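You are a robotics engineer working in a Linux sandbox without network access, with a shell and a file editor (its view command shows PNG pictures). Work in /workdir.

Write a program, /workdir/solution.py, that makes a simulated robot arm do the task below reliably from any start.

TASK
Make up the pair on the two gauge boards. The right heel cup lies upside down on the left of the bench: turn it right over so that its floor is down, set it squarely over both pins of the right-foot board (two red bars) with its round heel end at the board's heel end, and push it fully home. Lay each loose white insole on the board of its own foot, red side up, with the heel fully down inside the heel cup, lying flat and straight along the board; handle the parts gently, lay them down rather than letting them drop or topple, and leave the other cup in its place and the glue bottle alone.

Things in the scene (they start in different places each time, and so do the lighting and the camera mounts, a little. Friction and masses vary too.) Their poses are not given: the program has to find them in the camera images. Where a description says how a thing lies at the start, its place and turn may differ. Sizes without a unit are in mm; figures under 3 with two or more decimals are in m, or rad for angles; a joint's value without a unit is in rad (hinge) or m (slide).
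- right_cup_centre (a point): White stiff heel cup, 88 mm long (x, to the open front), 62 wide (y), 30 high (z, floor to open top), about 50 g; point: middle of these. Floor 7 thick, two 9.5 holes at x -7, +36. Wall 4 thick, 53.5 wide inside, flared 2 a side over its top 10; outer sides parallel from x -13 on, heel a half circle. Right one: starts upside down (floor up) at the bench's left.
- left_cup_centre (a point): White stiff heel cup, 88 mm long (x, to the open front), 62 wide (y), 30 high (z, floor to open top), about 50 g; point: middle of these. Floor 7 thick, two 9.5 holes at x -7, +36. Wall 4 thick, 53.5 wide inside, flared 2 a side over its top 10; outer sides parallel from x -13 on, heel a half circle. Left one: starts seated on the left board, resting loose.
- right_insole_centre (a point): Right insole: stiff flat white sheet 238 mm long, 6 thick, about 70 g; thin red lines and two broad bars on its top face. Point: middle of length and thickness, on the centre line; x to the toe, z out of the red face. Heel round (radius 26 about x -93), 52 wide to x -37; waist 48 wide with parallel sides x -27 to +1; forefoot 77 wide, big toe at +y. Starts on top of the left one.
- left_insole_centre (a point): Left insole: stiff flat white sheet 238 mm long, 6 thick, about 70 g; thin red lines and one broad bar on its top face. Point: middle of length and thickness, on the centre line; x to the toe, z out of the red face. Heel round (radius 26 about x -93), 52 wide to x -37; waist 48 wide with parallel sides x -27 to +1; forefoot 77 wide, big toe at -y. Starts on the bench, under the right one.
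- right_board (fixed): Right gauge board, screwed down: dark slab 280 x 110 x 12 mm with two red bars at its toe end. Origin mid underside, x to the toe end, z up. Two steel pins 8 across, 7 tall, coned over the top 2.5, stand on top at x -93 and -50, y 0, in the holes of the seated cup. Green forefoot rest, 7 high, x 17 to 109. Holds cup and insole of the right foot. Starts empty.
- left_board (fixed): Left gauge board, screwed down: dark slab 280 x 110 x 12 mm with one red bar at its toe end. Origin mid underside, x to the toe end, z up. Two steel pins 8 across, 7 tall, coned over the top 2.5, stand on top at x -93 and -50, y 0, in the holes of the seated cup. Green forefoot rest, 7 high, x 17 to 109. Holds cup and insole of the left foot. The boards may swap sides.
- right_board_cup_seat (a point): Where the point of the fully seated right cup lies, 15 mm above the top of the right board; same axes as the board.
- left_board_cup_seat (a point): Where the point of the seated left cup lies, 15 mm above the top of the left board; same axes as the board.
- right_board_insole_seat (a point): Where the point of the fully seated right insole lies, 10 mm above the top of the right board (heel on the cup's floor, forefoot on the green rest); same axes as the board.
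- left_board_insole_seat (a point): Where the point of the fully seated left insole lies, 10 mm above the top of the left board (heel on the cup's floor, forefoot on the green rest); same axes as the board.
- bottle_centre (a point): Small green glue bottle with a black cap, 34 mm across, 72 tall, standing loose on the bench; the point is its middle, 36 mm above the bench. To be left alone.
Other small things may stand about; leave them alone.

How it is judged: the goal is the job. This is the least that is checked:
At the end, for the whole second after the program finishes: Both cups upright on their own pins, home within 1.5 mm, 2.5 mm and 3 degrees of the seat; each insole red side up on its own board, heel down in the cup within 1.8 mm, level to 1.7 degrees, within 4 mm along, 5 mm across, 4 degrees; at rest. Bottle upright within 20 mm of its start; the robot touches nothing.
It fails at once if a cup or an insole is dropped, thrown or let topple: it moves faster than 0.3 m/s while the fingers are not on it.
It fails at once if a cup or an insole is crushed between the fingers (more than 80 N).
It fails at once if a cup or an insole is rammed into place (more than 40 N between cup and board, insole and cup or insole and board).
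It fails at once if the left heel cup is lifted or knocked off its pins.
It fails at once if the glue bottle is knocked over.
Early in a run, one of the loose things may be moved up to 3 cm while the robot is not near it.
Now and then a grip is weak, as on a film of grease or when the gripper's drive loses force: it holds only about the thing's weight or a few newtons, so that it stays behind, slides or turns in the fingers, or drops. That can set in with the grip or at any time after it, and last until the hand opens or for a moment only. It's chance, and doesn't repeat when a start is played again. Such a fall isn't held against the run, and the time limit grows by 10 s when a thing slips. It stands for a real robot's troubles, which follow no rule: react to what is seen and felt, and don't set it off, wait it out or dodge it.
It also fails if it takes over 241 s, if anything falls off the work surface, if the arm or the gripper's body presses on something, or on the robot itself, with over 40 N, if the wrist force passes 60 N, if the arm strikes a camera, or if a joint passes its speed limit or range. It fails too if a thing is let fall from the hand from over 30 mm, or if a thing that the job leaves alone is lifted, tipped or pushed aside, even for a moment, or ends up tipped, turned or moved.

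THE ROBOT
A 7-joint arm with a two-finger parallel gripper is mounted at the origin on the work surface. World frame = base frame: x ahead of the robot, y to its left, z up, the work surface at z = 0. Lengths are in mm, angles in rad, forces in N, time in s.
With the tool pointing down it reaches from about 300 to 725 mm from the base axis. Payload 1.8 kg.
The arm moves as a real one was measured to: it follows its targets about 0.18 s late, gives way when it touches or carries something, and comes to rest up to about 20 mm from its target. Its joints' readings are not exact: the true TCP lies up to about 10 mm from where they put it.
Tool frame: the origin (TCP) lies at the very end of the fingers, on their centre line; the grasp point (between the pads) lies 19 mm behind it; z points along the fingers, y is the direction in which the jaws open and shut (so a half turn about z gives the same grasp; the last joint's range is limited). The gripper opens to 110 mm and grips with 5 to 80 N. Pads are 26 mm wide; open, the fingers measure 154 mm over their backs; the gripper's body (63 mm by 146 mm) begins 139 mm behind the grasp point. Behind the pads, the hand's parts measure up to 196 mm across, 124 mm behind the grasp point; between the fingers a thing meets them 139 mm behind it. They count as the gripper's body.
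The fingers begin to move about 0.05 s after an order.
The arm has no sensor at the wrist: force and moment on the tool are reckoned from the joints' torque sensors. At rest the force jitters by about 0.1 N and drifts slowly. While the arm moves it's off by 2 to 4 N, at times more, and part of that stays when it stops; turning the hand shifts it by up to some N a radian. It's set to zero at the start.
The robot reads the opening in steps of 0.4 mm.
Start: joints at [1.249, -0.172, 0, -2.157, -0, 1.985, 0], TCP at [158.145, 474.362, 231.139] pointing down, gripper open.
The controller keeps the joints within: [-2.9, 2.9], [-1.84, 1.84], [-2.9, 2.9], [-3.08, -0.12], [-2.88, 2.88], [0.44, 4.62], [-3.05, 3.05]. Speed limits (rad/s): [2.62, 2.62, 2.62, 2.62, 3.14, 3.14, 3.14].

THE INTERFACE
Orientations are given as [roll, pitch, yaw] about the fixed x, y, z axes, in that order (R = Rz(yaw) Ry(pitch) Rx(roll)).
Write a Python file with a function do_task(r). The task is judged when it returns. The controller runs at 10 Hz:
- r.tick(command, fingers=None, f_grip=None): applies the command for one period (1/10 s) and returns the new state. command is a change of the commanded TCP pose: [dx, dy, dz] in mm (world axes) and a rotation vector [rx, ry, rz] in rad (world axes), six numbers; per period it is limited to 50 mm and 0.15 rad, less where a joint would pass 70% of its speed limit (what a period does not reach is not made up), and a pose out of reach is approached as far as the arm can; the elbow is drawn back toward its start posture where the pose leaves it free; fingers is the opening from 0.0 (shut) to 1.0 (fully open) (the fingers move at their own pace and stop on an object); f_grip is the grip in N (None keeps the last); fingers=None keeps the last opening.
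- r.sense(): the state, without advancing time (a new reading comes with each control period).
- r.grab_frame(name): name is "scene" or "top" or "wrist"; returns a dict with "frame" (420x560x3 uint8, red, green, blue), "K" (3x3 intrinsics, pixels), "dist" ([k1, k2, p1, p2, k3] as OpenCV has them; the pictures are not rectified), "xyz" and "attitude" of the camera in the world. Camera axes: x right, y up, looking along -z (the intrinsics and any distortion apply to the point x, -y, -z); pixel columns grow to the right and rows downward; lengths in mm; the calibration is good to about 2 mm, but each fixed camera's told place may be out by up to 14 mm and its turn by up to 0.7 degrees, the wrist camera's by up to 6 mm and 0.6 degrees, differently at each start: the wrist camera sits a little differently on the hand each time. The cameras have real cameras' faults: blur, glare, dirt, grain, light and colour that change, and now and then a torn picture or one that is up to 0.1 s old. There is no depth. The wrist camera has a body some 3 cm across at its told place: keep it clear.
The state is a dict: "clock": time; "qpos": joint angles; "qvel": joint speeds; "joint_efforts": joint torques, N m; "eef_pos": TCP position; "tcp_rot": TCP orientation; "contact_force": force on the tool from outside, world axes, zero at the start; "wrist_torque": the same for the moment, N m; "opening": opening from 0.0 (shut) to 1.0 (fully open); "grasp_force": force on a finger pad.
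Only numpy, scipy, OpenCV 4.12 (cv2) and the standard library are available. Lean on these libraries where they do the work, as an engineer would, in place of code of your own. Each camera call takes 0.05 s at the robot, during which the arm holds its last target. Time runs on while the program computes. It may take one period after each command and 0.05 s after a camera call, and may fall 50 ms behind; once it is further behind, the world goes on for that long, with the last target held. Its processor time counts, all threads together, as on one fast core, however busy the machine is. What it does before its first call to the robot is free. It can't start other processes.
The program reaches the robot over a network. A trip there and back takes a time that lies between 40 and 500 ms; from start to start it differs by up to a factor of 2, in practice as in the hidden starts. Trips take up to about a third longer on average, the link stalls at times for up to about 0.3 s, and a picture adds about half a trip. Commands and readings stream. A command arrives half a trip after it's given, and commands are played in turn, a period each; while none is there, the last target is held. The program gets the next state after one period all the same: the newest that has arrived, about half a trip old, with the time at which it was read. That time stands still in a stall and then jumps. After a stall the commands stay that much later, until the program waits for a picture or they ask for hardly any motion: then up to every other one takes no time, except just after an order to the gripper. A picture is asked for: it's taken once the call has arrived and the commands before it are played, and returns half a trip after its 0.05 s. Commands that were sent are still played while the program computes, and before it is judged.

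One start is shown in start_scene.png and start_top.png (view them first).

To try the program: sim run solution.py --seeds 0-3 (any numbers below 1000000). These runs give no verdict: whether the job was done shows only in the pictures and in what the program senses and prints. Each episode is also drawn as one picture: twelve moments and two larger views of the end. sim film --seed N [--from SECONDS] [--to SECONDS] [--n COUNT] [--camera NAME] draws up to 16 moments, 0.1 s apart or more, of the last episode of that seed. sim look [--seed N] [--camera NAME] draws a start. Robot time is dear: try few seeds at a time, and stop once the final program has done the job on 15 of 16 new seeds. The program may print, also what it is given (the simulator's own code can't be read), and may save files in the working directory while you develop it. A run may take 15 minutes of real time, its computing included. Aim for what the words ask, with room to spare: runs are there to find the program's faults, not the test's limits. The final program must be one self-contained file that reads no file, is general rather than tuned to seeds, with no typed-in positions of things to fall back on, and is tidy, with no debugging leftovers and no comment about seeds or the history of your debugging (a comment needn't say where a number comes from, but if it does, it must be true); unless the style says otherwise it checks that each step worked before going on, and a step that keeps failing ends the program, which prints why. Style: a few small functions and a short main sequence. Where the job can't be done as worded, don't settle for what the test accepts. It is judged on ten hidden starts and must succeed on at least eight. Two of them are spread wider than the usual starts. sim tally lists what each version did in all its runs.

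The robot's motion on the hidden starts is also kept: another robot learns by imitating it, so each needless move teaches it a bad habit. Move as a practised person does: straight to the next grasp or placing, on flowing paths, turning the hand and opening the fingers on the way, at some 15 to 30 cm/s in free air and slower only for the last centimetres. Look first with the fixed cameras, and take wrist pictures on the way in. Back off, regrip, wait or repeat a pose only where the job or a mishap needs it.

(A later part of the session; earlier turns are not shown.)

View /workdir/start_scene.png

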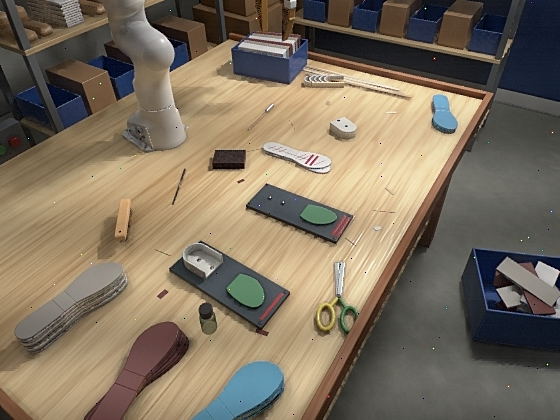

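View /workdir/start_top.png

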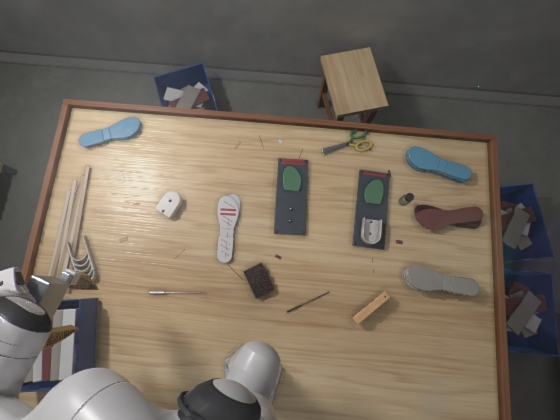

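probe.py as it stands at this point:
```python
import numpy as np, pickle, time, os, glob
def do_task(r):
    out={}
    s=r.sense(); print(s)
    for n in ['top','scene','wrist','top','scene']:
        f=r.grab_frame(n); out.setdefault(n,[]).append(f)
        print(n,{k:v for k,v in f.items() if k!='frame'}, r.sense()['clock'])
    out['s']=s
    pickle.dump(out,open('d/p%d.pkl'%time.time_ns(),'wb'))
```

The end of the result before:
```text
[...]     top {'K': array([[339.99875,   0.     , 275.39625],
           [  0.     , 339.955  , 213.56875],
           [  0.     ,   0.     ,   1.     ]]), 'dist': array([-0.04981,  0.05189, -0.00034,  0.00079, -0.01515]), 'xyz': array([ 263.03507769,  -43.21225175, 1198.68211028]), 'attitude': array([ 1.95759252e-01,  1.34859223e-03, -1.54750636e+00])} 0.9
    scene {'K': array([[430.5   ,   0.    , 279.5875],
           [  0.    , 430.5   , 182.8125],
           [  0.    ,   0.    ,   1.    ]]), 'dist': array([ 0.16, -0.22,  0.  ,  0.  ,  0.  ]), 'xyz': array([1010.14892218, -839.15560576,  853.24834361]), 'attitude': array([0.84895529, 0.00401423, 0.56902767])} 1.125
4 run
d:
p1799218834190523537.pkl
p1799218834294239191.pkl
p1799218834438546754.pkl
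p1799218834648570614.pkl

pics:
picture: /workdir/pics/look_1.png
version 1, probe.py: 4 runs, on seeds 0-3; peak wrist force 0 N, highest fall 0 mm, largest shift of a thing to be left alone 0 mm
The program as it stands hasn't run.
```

```bash
cd /workdir; cat > v.py <<'E'
import pickle,glob,cv2,numpy as np
fs=sorted(glob.glob('d/p*.pkl'))
rows=[]
for f in fs:
    o=pickle.load(open(f,'rb'))
    rows.append(np.hstack([o[n][0]['frame'] for n in ['top','scene','wrist']]))
cv2.imwrite('d/all.png',np.vstack(rows)[...,::-1])
E
python3 v.py
```

View /workdir/d/all.png

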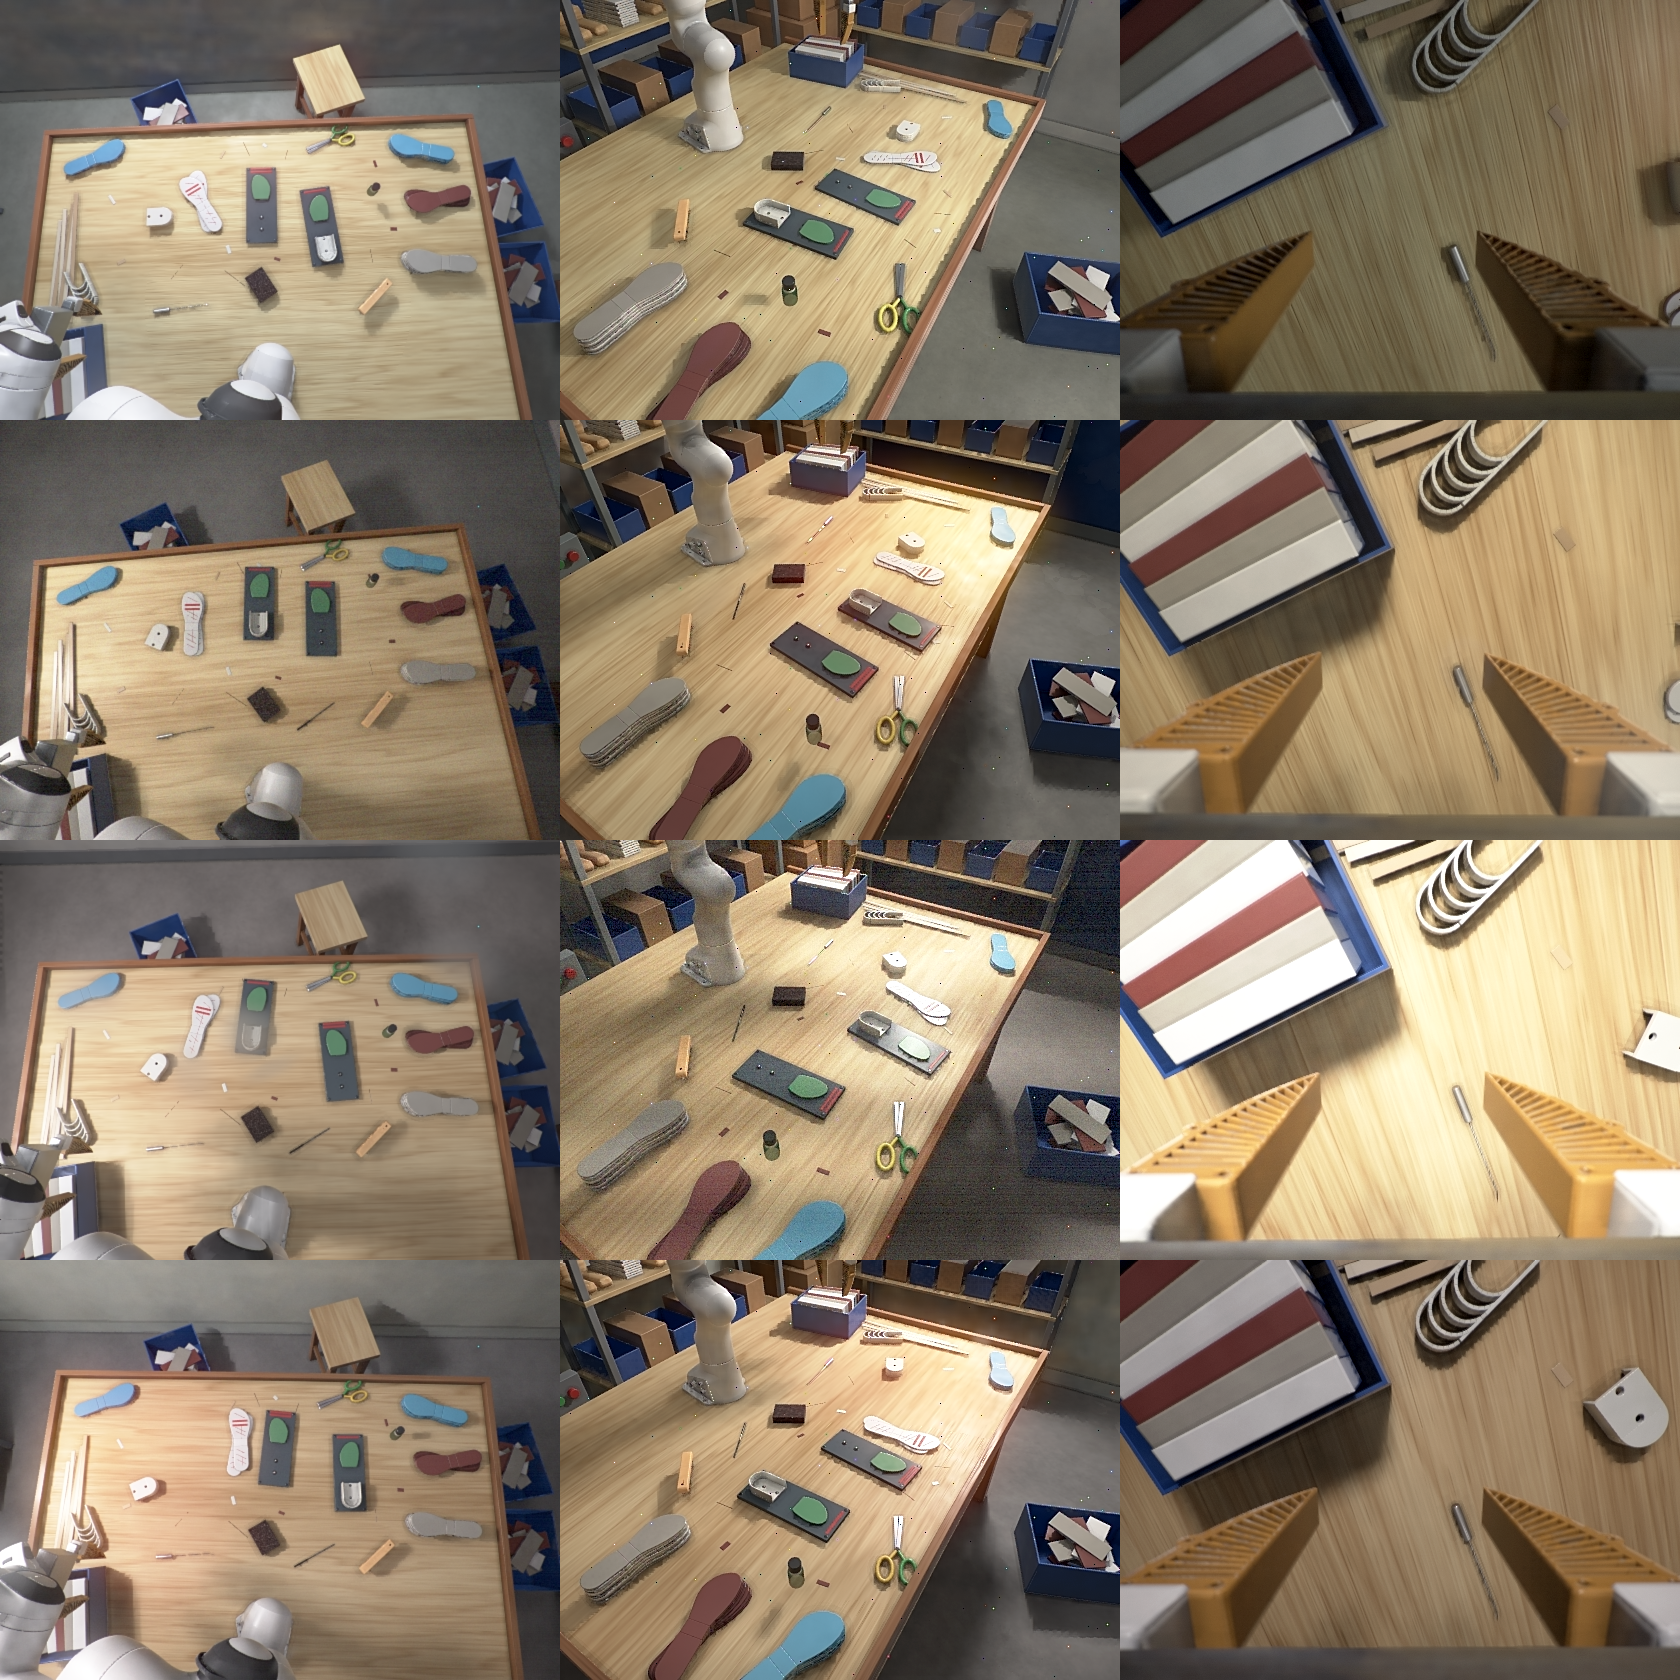

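```bash
cd /workdir; cat > probe.py <<'E'
import numpy as np, pickle, time
def do_task(r):
    out={'s':r.sense()}
    for n in ['top','scene','wrist']:
        out[n]=[r.grab_frame(n)]
    pickle.dump(out,open('d/p%d.pkl'%time.time_ns(),'wb'))
E
sim run probe.py --seeds 4-15 | grep -c ran
cat > kin.py <<'E'
import numpy as np
from scipy.spatial.transform import Rotation as Rot
DH=[(0,333,0),(0,0,-90),(0,316,90),(82.5,0,90),(-82.5,384,-90),(0,0,90),(88,0,90)]
def frames(q):
    T=np.eye(4);out=[]
    for (a,d,al),t in zip(DH,q):
        al=np.radians(al);ca,sa,c,s=np.cos(al),np.sin(al),np.cos(t),np.sin(t)
        T=T@np.array([[c,-s,0,a],[s*ca,c*ca,-sa,-d*sa],[s*sa,c*sa,ca,d*ca],[0,0,0,1]]);out.append(T)
    return out
if __name__=='__main__':
    import pickle,glob
    np.set_printoptions(precision=3,suppress=True)
    for f in sorted(glob.glob('d/p*.pkl'))[:3]:
        o=pickle.load(open(f,'rb'));s=o['s']
        T=np.eye(4);T[:3,:3]=Rot.from_euler('xyz',s['tcp_rot']).as_matrix();T[:3,3]=s['eef_pos']
        print(np.linalg.inv(frames(s['qpos'])[-1])@T)
        w=o['wrist'][0];C=np.eye(4);C[:3,:3]=Rot.from_euler('xyz',w['attitude']).as_matrix();C[:3,3]=w['xyz']
        print(np.linalg.inv(T)@C)
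E
python3 kin.py
cat > v.py <<'E'
import pickle,glob,cv2,numpy as np
from scipy.spatial.transform import Rotation as Rot
def ortho(f,z=10,s=2):
    xs=np.arange(850,150,-s);ys=np.arange(550,-500,-s)
    P=np.stack(np.broadcast_arrays(xs[:,None],ys[None],z),-1).astype(float)
    p=(P-f['xyz'])@Rot.from_euler('xyz',f['attitude']).as_matrix()*[1,-1,-1]
    uv=cv2.projectPoints(p.reshape(-1,3),np.zeros(3),np.zeros(3),f['K'],f['dist'])[0].reshape(len(xs),len(ys),2).astype('f4')
    return cv2.remap(f['frame'],uv,None,cv2.INTER_CUBIC)
fs=sorted(glob.glob('d/p*.pkl'))
im=[ortho(pickle.load(open(f,'rb'))['top'][0]) for f in fs]
cv2.imwrite('d/all.png',np.vstack([np.hstack(im[i:i+4]) for i in range(0,16,4)])[...,::-1])
E
python3 v.py
```

View /workdir/d/all.png

```text
12
[[  1.    0.    0.    0. ]
 [ -0.    1.   -0.   -0. ]
 [ -0.    0.    1.  348.3]
 [  0.    0.    0.    1. ]]
[[  -0.       0.975    0.224   74.611]
 [   1.       0.       0.001    1.295]
 [   0.001    0.224   -0.975 -220.409]
 [   0.       0.       0.       1.   ]]
[[  1.    0.    0.    0. ]
 [ -0.    1.   -0.   -0. ]
 [ -0.    0.    1.  348.3]
 [  0.    0.    0.    1. ]]
[[  -0.       0.975    0.224   74.61 ]
 [   1.       0.       0.001    1.287]
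 [   0.001    0.224   -0.975 -220.405]
 [   0.       0.       0.       1.   ]]
[[  1.    0.    0.    0. ]
 [ -0.    1.   -0.   -0. ]
 [ -0.    0.    1.  348.3]
 [  0.    0.    0.    1. ]]
[[  -0.       0.975    0.224   74.611]
 [   1.       0.       0.001    1.301]
 [   0.001    0.224   -0.975 -220.41 ]
 [   0.       0.       0.       1.   ]]
```

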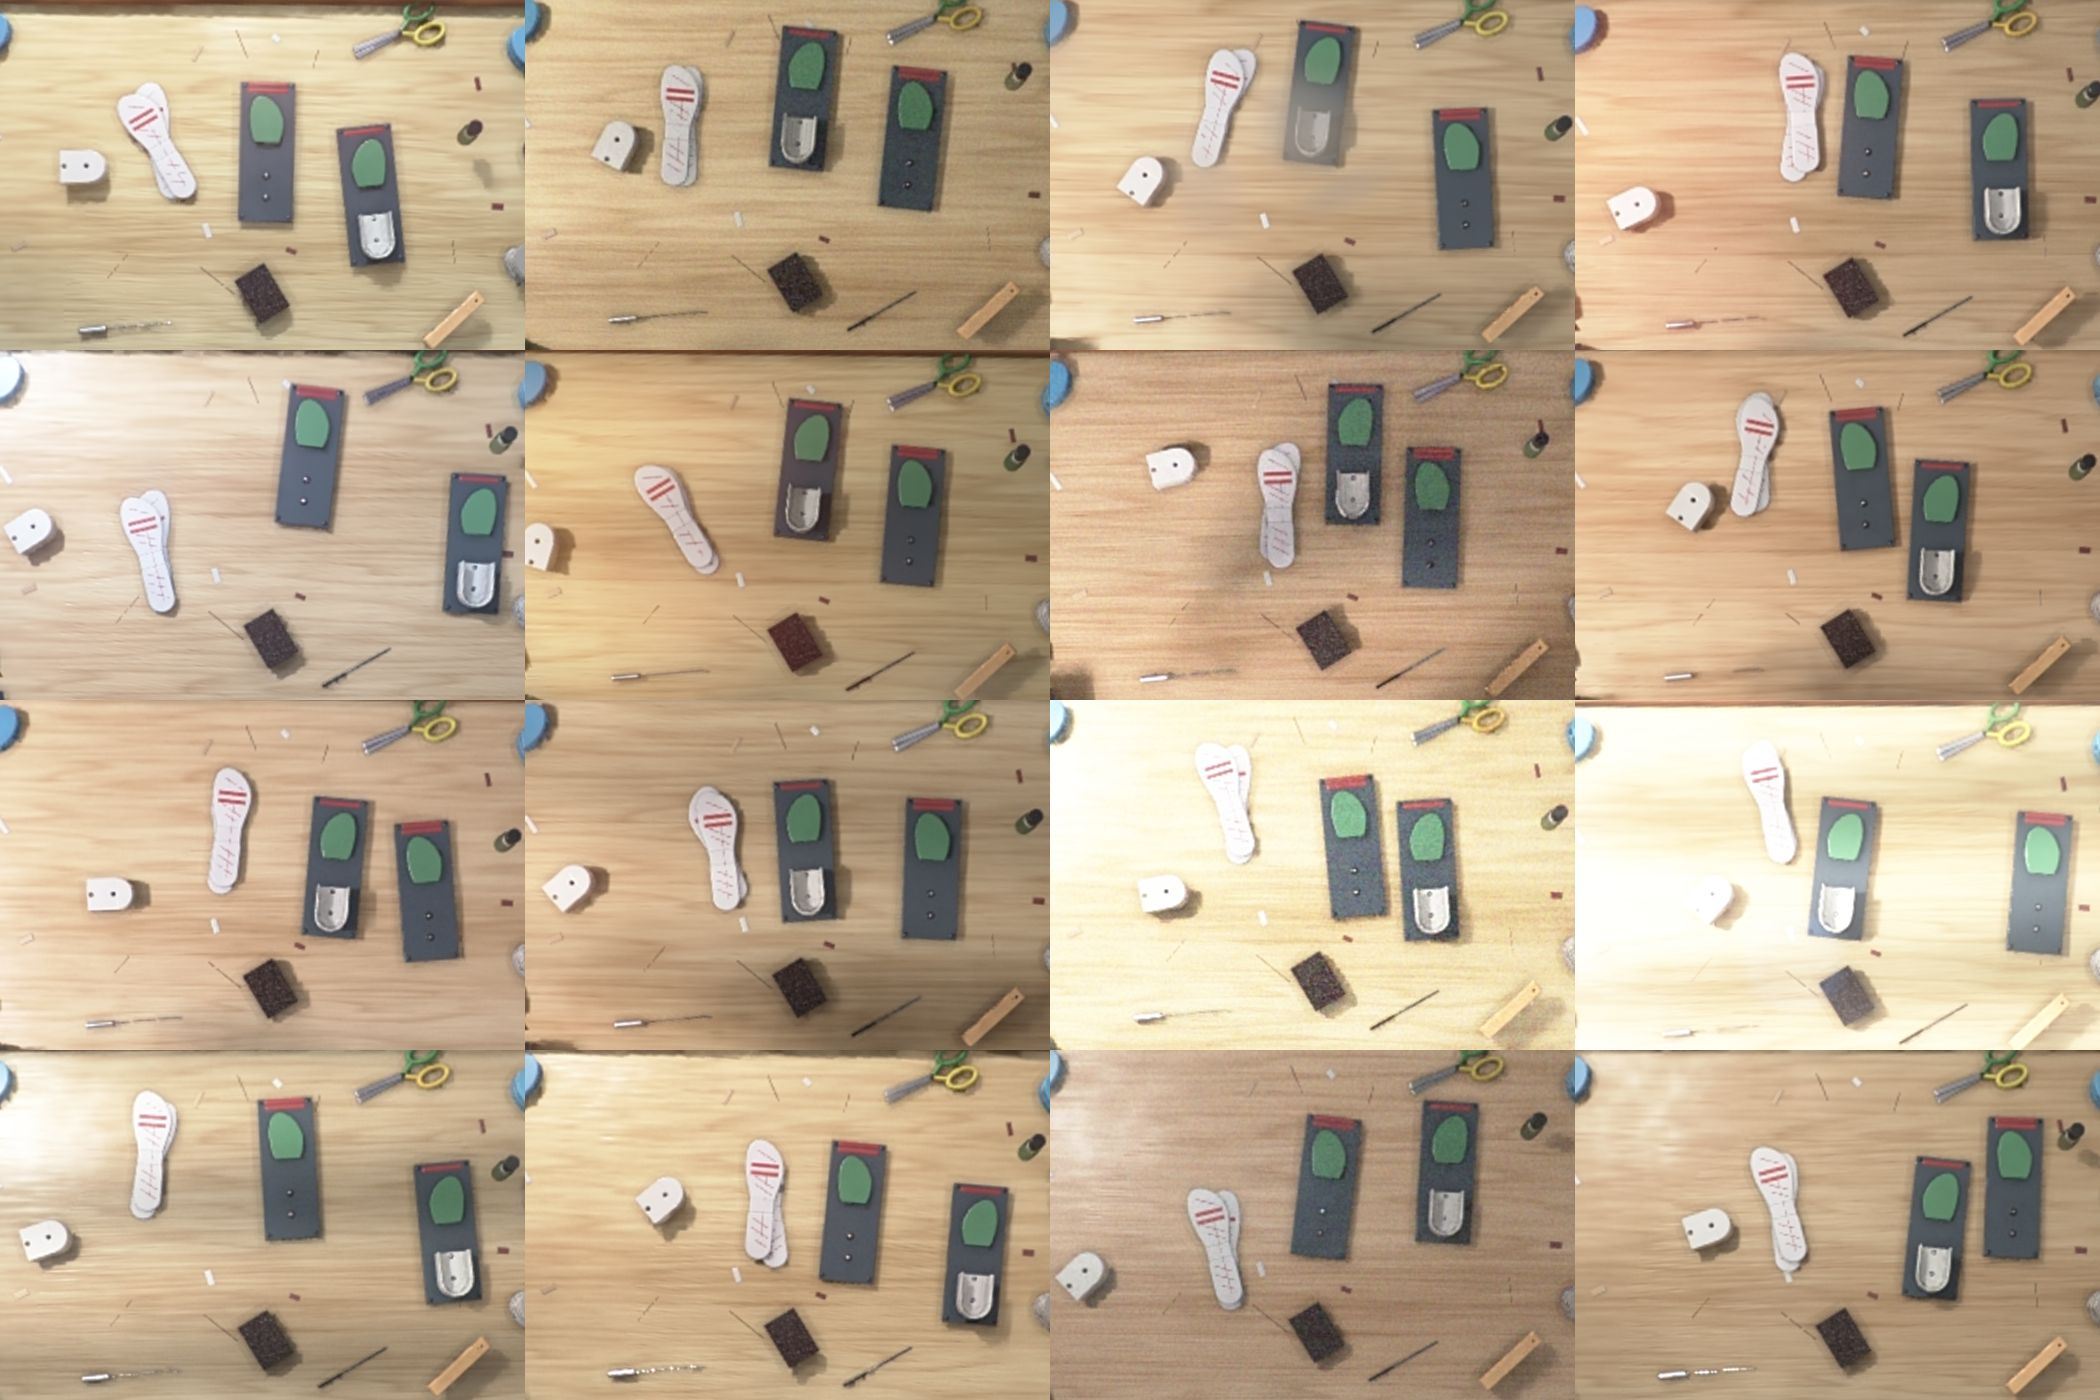

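```bash
cd /workdir; cat > v2.py <<'E'
import pickle,glob,cv2,numpy as np
fs=sorted(glob.glob('d/p*.pkl'))
im=[pickle.load(open(f,'rb'))['wrist'][0]['frame'] for f in fs]
a=[cv2.resize(im[i][200:],None,fx=3,fy=3,interpolation=cv2.INTER_CUBIC) for i in (1,2,3)]
cv2.imwrite('d/a.png',np.vstack(a)[...,::-1])
cv2.imwrite('d/all.png',np.vstack([np.hstack(im[i:i+3]) for i in range(4,16,3)])[...,::-1])
E
python3 v2.py
```

View /workdir/d/a.png

View /workdir/d/all.png

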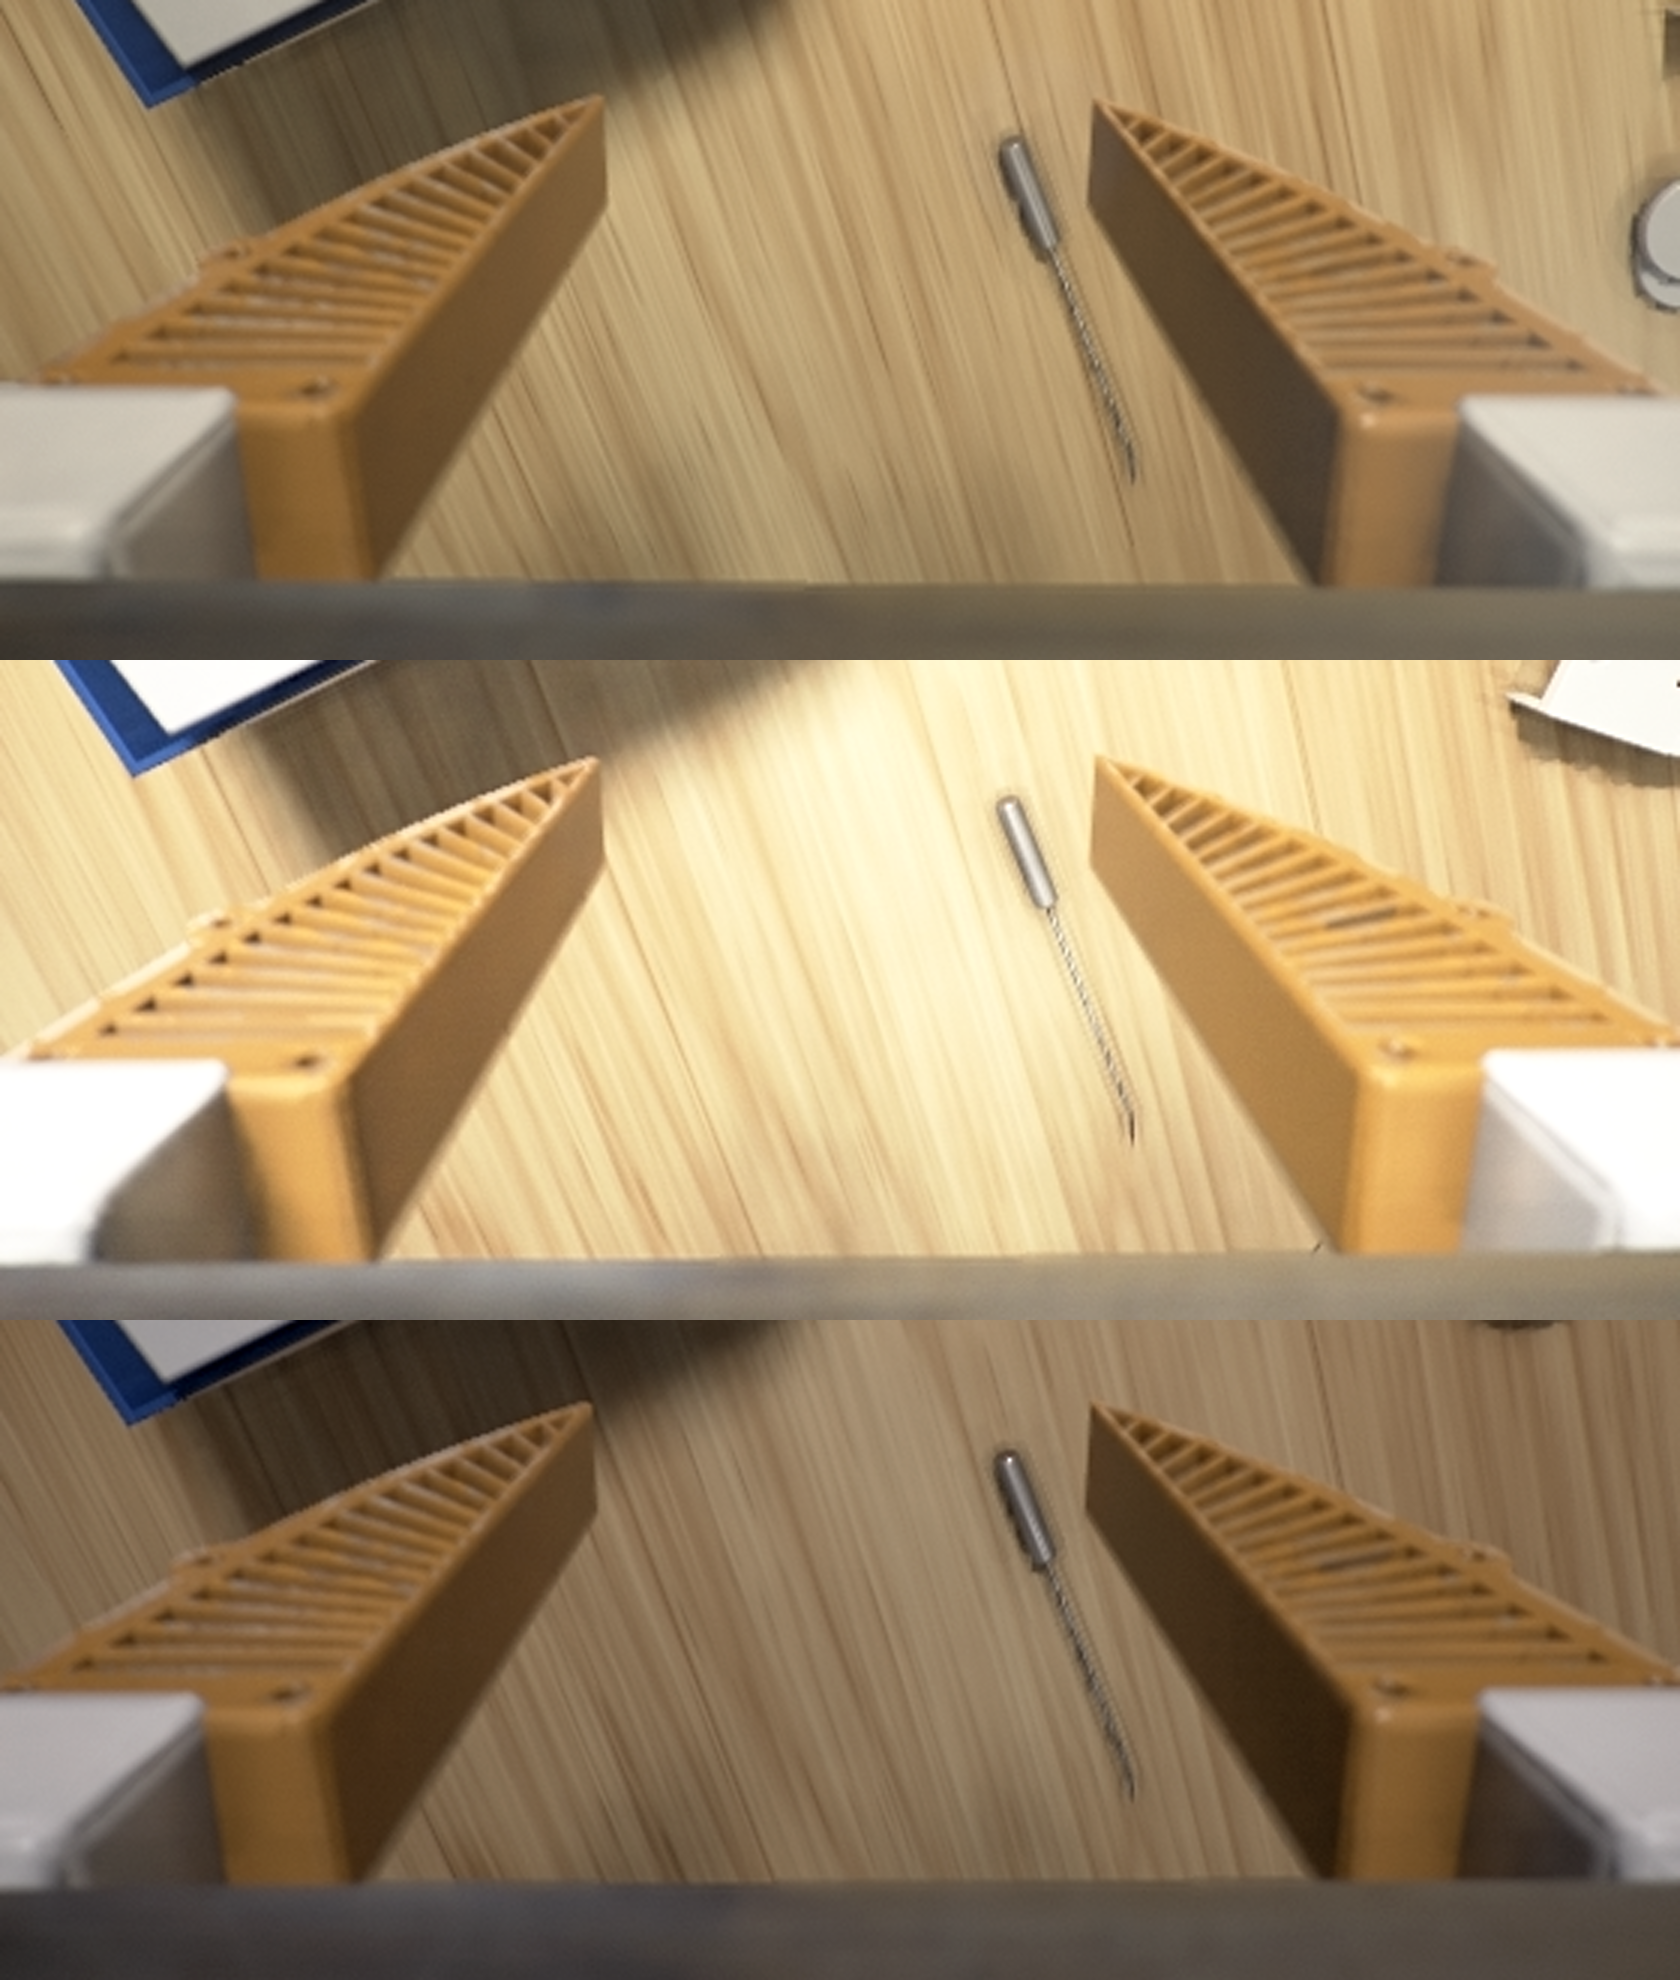

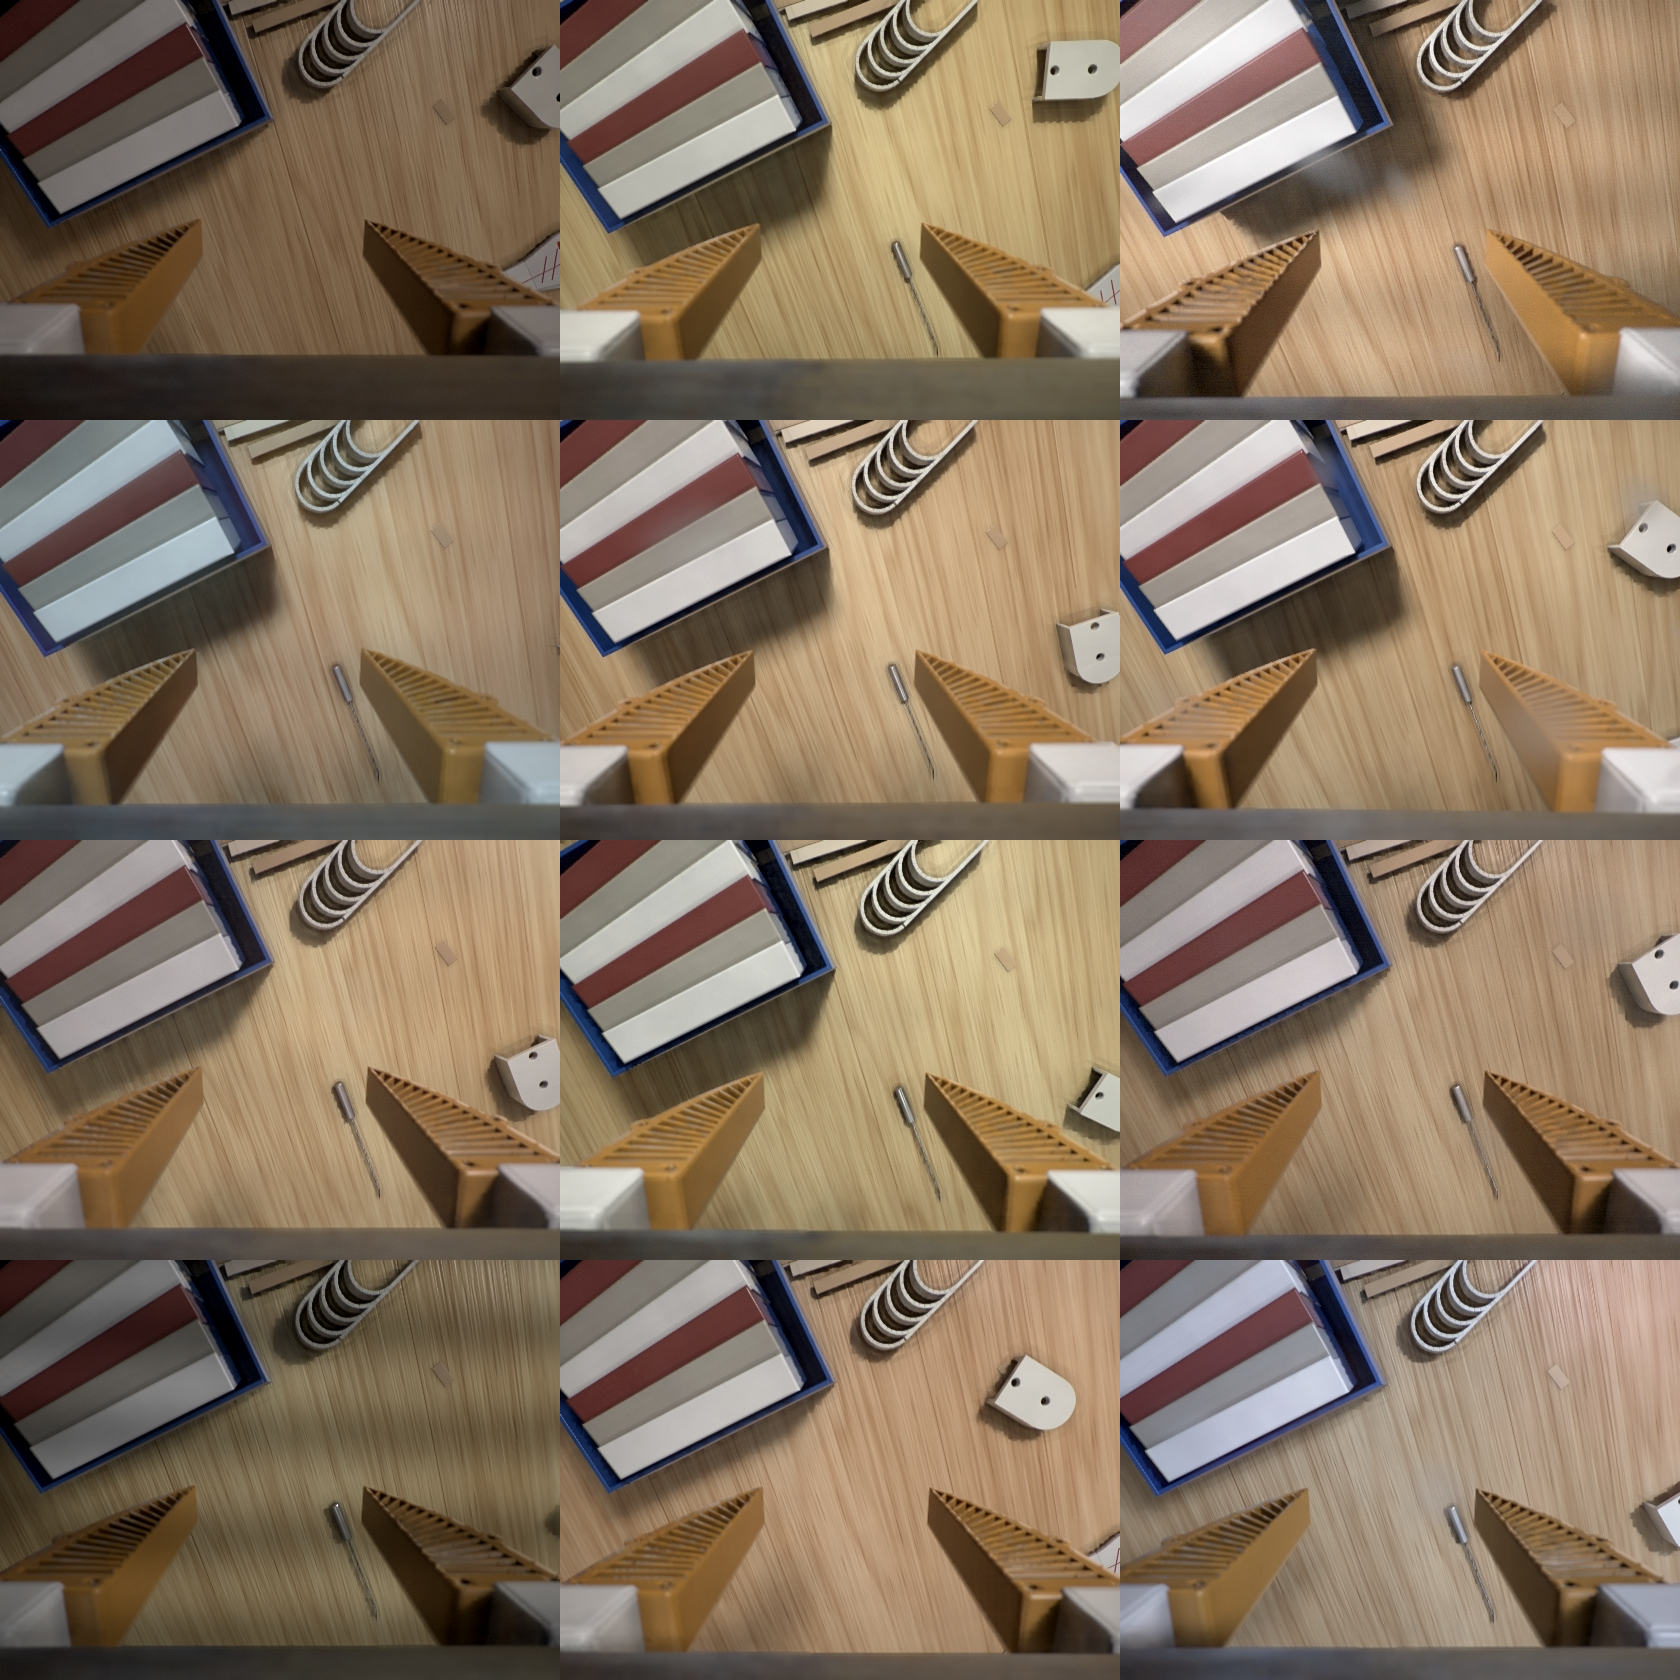

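```bash
cd /workdir; cat >> kin.py <<'E'
Q0=np.array([1.249,-0.172,0,-2.157,0,1.985,0])
LO=np.array([-2.9,-1.84,-2.9,-3.08,-2.88,.44,-3.05]);HI=np.array([2.9,1.84,2.9,-.12,2.88,4.62,3.05])
def ik(p,R,q,n=80):
    q=q.copy()
    for i in range(n):
        F=frames(q);T=F[-1];t=T[:3,3]+348.3*T[:3,2]
        J=np.array([np.r_[np.cross(f[:3,2],t-f[:3,3])/1000,f[:3,2]] for f in F]).T
        e=np.r_[(p-t)/1000,Rot.from_matrix(R@T[:3,:3].T).as_rotvec()]
        Ji=J.T@np.linalg.inv(J@J.T+1e-4*np.eye(6))
        d=Ji@e+0.1*(np.eye(7)-np.linalg.pinv(J)@J)@((Q0-q))
        q=np.clip(q+d/max(1,np.abs(d).max()/.2),LO,HI)
    return q,np.linalg.norm(e)*1000
def hand(yaw,tilt):
    return Rot.from_euler('ZYX',[yaw,-tilt,np.pi]).as_matrix()
E
cat > k2.py <<'E'
from kin import *
np.set_printoptions(precision=2,suppress=True,linewidth=150)
d=np.radians
for x,y in [(400,0),(430,0),(400,-250),(470,0),(620,-200)]:
  for t in (15,20,25,30):
    q,e=ik(np.array([x,y,22.]),hand(0,d(t)),Q0);print(x,y,t,q,round(e,1))
for x,y in [(460,520),(420,400),(600,330),(450,270),(380,300)]:
  b=np.arctan2(y,x)
  for off in (-35,0,35):
   for t in (-45,45,-65):
    q,e=ik(np.array([x,y,25.]),hand(b-np.pi/2+d(off),d(t)),Q0);print(x,y,off,t,q,round(e,1))
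E
python3 k2.py | tail -n 65
cat > ex1.py <<'E'
import numpy as np,pickle,time
from scipy.spatial.transform import Rotation as Rot
def hand(yaw,tilt): return Rot.from_euler('ZYX',[np.radians(yaw),-np.radians(tilt),np.pi])
def do_task(r):
    s=r.sense(); P=s['eef_pos'].copy(); R=Rot.from_euler('xyz',s['tcp_rot']); log=[];pics=[]
    def step(p,Rn,f=None):
        nonlocal P,R
        s=r.tick(np.r_[p-P,(Rn*R.inv()).as_rotvec()],f);P,R=np.array(p,float),Rn
        log.append((P.copy(),R.as_matrix(),s))
    def go(p,Rn,f=None,v=250,hold=8,pic=True):
        p=np.array(p,float);p0,R0=P,R;w=(Rn*R0.inv()).as_rotvec()
        n=int(np.ceil(15*max(np.linalg.norm(p-p0)/v,np.linalg.norm(w)/1.2,.3)))
        for i in range(1,n+1):
            u=i/n;u=u*u*(3-2*u);step(p0+u*(p-p0),Rot.from_rotvec(u*w)*R0,f)
        for i in range(hold): step(P,R)
        if pic: pics.append((r.grab_frame('wrist'),r.sense(),len(log)))
    pics.append((r.grab_frame('wrist'),r.sense(),0))
    go([516,340,120],hand(-60,-20),hold=0,pic=False)
    go([516,350,70],hand(-90,-45),.85)
    go([516,384,100],hand(-90,45))
    go([516,384,100],hand(-60,-62))
    go([550,225,90],hand(27,0),.7)
    go([550,225,40],hand(27,0))
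    for i in range(20): step(P+[.5,0,0],R)
    for i in range(20): step(P+[-.5,0,0],R)
    for i in range(20): step(P+[0,.5,0],R)
    for i in range(20): step(P+[0,0,.5],R)
    for i in range(20): step(P+[0,0,-.5],R)
    go([550,225,130],hand(27,0),1)
    go([530,18,130],hand(0,0))
    go([520,18,60],hand(0,0),.44)
    go([480,18,60],hand(0,25),.56)
    go([440,-192,130],hand(5,0),1)
    go([430,-192,70],hand(5,0),.44)
    pickle.dump((log,pics),open('d/ex1.pkl','wb'))
E
sim run ex1.py --seeds 0
```

```text
400 0 15 [ 0.21 -0.25 -0.31 -2.99 -0.36  3.    0.24] 0.0
400 0 20 [ 0.   -0.25  0.01 -3.08  0.02  3.18 -0.02] 0.0
400 0 25 [ 0.32 -0.22 -0.18 -3.08  0.43  3.37 -0.31] 68.0
400 0 30 [ 0.57 -0.19 -0.47 -3.08  0.31  3.58 -0.23] 159.0
430 0 15 [ 0.35 -0.17 -0.44 -2.9  -0.34  2.99  0.24] 0.0
430 0 20 [ 0.02 -0.16 -0.06 -2.99 -0.13  3.17  0.1 ] 0.0
430 0 25 [ 0.42 -0.14 -0.3  -3.04  0.42  3.36 -0.31] 0.0
430 0 30 [ 0.63 -0.09 -0.59 -3.08  0.16  3.57 -0.12] 40.2
400 -250 15 [ 0.68 -0.15 -1.34 -2.73  0.05  2.9  -0.72] 0.0
400 -250 20 [ 0.7  -0.25 -1.44 -2.79 -0.09  3.02 -0.68] 0.0
400 -250 25 [ 0.72 -0.33 -1.53 -2.85 -0.15  3.13 -0.72] 0.0
400 -250 30 [ 0.75 -0.41 -1.64 -2.9  -0.18  3.25 -0.78] 0.0
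470 0 15 [ 0.55 -0.07 -0.58 -2.78 -0.17  2.98  0.12] 0.0
470 0 20 [ 0.38 -0.07 -0.46 -2.85 -0.34  3.14  0.25] 0.0
470 0 25 [ 0.58 -0.05 -0.51 -2.93  0.29  3.33 -0.23] 0.0
470 0 30 [ 0.62  0.01 -0.62 -3.   -0.02  3.53  0.01] 0.0
620 -200 15 [ 0.08  0.4  -0.4  -2.13  0.53  2.7  -0.74] 0.0
620 -200 20 [ 0.03  0.36 -0.34 -2.2   0.7   2.82 -0.9 ] 0.0
620 -200 25 [ 0.03  0.35 -0.31 -2.24  1.    2.9  -1.18] 0.0
620 -200 30 [ 2.08 -0.43 -2.53 -2.38 -0.34  3.2  -0.2 ] 0.0
460 520 -35 -45 [ 0.71  0.54 -0.12 -1.95  1.29  2.32  0.93] 0.0
460 520 -35 45 [ 1.2   1.46 -0.52 -0.3  -0.02  1.16  2.29] 70.2
460 520 -35 -65 [ 0.48  0.69 -0.04 -1.92  1.53  2.03  0.6 ] 0.0
460 520 0 -45 [ 0.54  0.9  -0.02 -1.3   0.77  1.8   0.91] 0.0
460 520 0 45 [ 1.58  1.   -0.61 -1.33 -0.26  1.95  2.01] 0.0
460 520 0 -65 [ 0.32  1.22  0.17 -0.94  0.82  1.54  0.9 ] 0.0
460 520 35 -45 [ 0.44  1.28  0.44 -0.63  0.1   1.31  0.82] 71.0
460 520 35 45 [ 1.98  0.84 -0.96 -2.04 -0.32  2.76  1.68] 0.2
460 520 35 -65 [ 0.34  1.42  0.55 -0.59  0.13  1.11  0.82] 161.5
420 400 -35 -45 [ 0.73  0.32 -0.29 -2.31  1.39  2.3   0.73] 0.0
420 400 -35 45 [ 1.39  1.04 -0.57 -1.17 -0.05  1.53  2.36] 0.0
420 400 -35 -65 [ 0.48  0.51 -0.22 -2.26  1.56  1.93  0.42] 0.0
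420 400 0 -45 [ 0.56  0.59 -0.19 -1.83  0.88  1.88  0.68] 0.0
420 400 0 45 [ 1.74  0.71 -0.69 -1.88 -0.35  2.13  2.16] 0.0
420 400 0 -65 [ 0.32  0.85 -0.06 -1.59  0.96  1.59  0.59] 0.0
420 400 35 -45 [ 0.52  0.96 -0.06 -1.15  0.5   1.45  0.56] 0.0
420 400 35 45 [ 1.34  0.32 -0.29 -2.32 -1.27  2.45  2.37] 0.0
420 400 35 -65 [ 0.28  1.57  0.56 -0.31  0.16  0.95  0.82] 40.6
600 330 -35 -45 [ 0.48  0.53 -0.26 -1.98  1.35  2.27  0.9 ] 0.0
600 330 -35 45 [ 0.87  1.42 -0.51 -0.37 -0.03  1.19  2.29] 66.0
600 330 -35 -65 [ 0.24  0.67 -0.16 -1.95  1.58  1.97  0.58] 0.0
600 330 0 -45 [ 0.26  0.87 -0.12 -1.35  0.84  1.78  0.87] 0.0
600 330 0 45 [ 1.32  1.   -0.7  -1.39 -0.18  1.99  1.97] 0.0
600 330 0 -65 [ 0.02  1.17  0.08 -1.02  0.9   1.53  0.85] 0.0
600 330 35 -45 [ 0.16  1.45  0.45 -0.3   0.09  1.16  0.84] 61.8
600 330 35 45 [ 1.8   1.   -1.08 -2.08  0.16  2.79  1.35] 0.0
600 330 35 -65 [-0.02  1.51  0.72 -0.48  0.03  1.07  0.89] 133.1
450 270 -35 -45 [ 0.64  0.22 -0.45 -2.47  1.41  2.29  0.65] 0.0
450 270 -35 45 [ 1.35  0.89 -0.68 -1.52 -0.01  1.67  2.36] 0.0
450 270 -35 -65 [ 0.35  0.45 -0.37 -2.41  1.56  1.86  0.34] 0.0
450 270 0 -45 [ 0.46  0.49 -0.34 -2.02  0.92  1.89  0.58] 0.0
450 270 0 45 [ 1.68  0.62 -0.79 -2.08 -0.36  2.19  2.21] 0.0
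450 270 0 -65 [ 0.18  0.75 -0.2  -1.79  1.    1.58  0.46] 0.0
450 270 35 -45 [ 0.4   0.77 -0.2  -1.49  0.57  1.54  0.43] 0.0
450 270 35 45 [ 1.17  0.21 -0.3  -2.48 -1.32  2.42  2.46] 0.0
450 270 35 -65 [ 0.15  1.23  0.03 -0.86  0.56  1.12  0.57] 0.0
380 300 -35 -45 [ 0.73  0.14 -0.44 -2.59  1.39  2.31  0.6 ] 0.0
380 300 -35 45 [ 1.54  0.77 -0.67 -1.71 -0.06  1.75  2.42] 0.0
380 300 -35 -65 [ 0.44  0.4  -0.38 -2.5   1.52  1.86  0.28] 0.0
380 300 0 -45 [ 0.58  0.41 -0.34 -2.16  0.9   1.93  0.53] 0.0
380 300 0 45 [ 1.62  0.44 -0.55 -2.19 -0.58  2.14  2.41] 0.0
380 300 0 -65 [ 0.3   0.68 -0.22 -1.93  0.98  1.6   0.4 ] 0.0
380 300 35 -45 [ 0.54  0.66 -0.22 -1.68  0.55  1.61  0.38] 0.0
380 300 35 45 [ 1.21  0.12 -0.16 -2.59 -1.35  2.38  2.52] 0.0
380 300 35 -65 [ 0.31  1.04 -0.06 -1.21  0.58  1.22  0.44] 0.0
seed 0: ran (40.53 s)
  peaks (forces smoothed over 0.04 s; joint_speed as a share of its limit): {'wrist_N': 11.49, 'joint_speed': 0.59}
seed 0 drawn, picture: /workdir/pics/film_17_0.png
1 run
```

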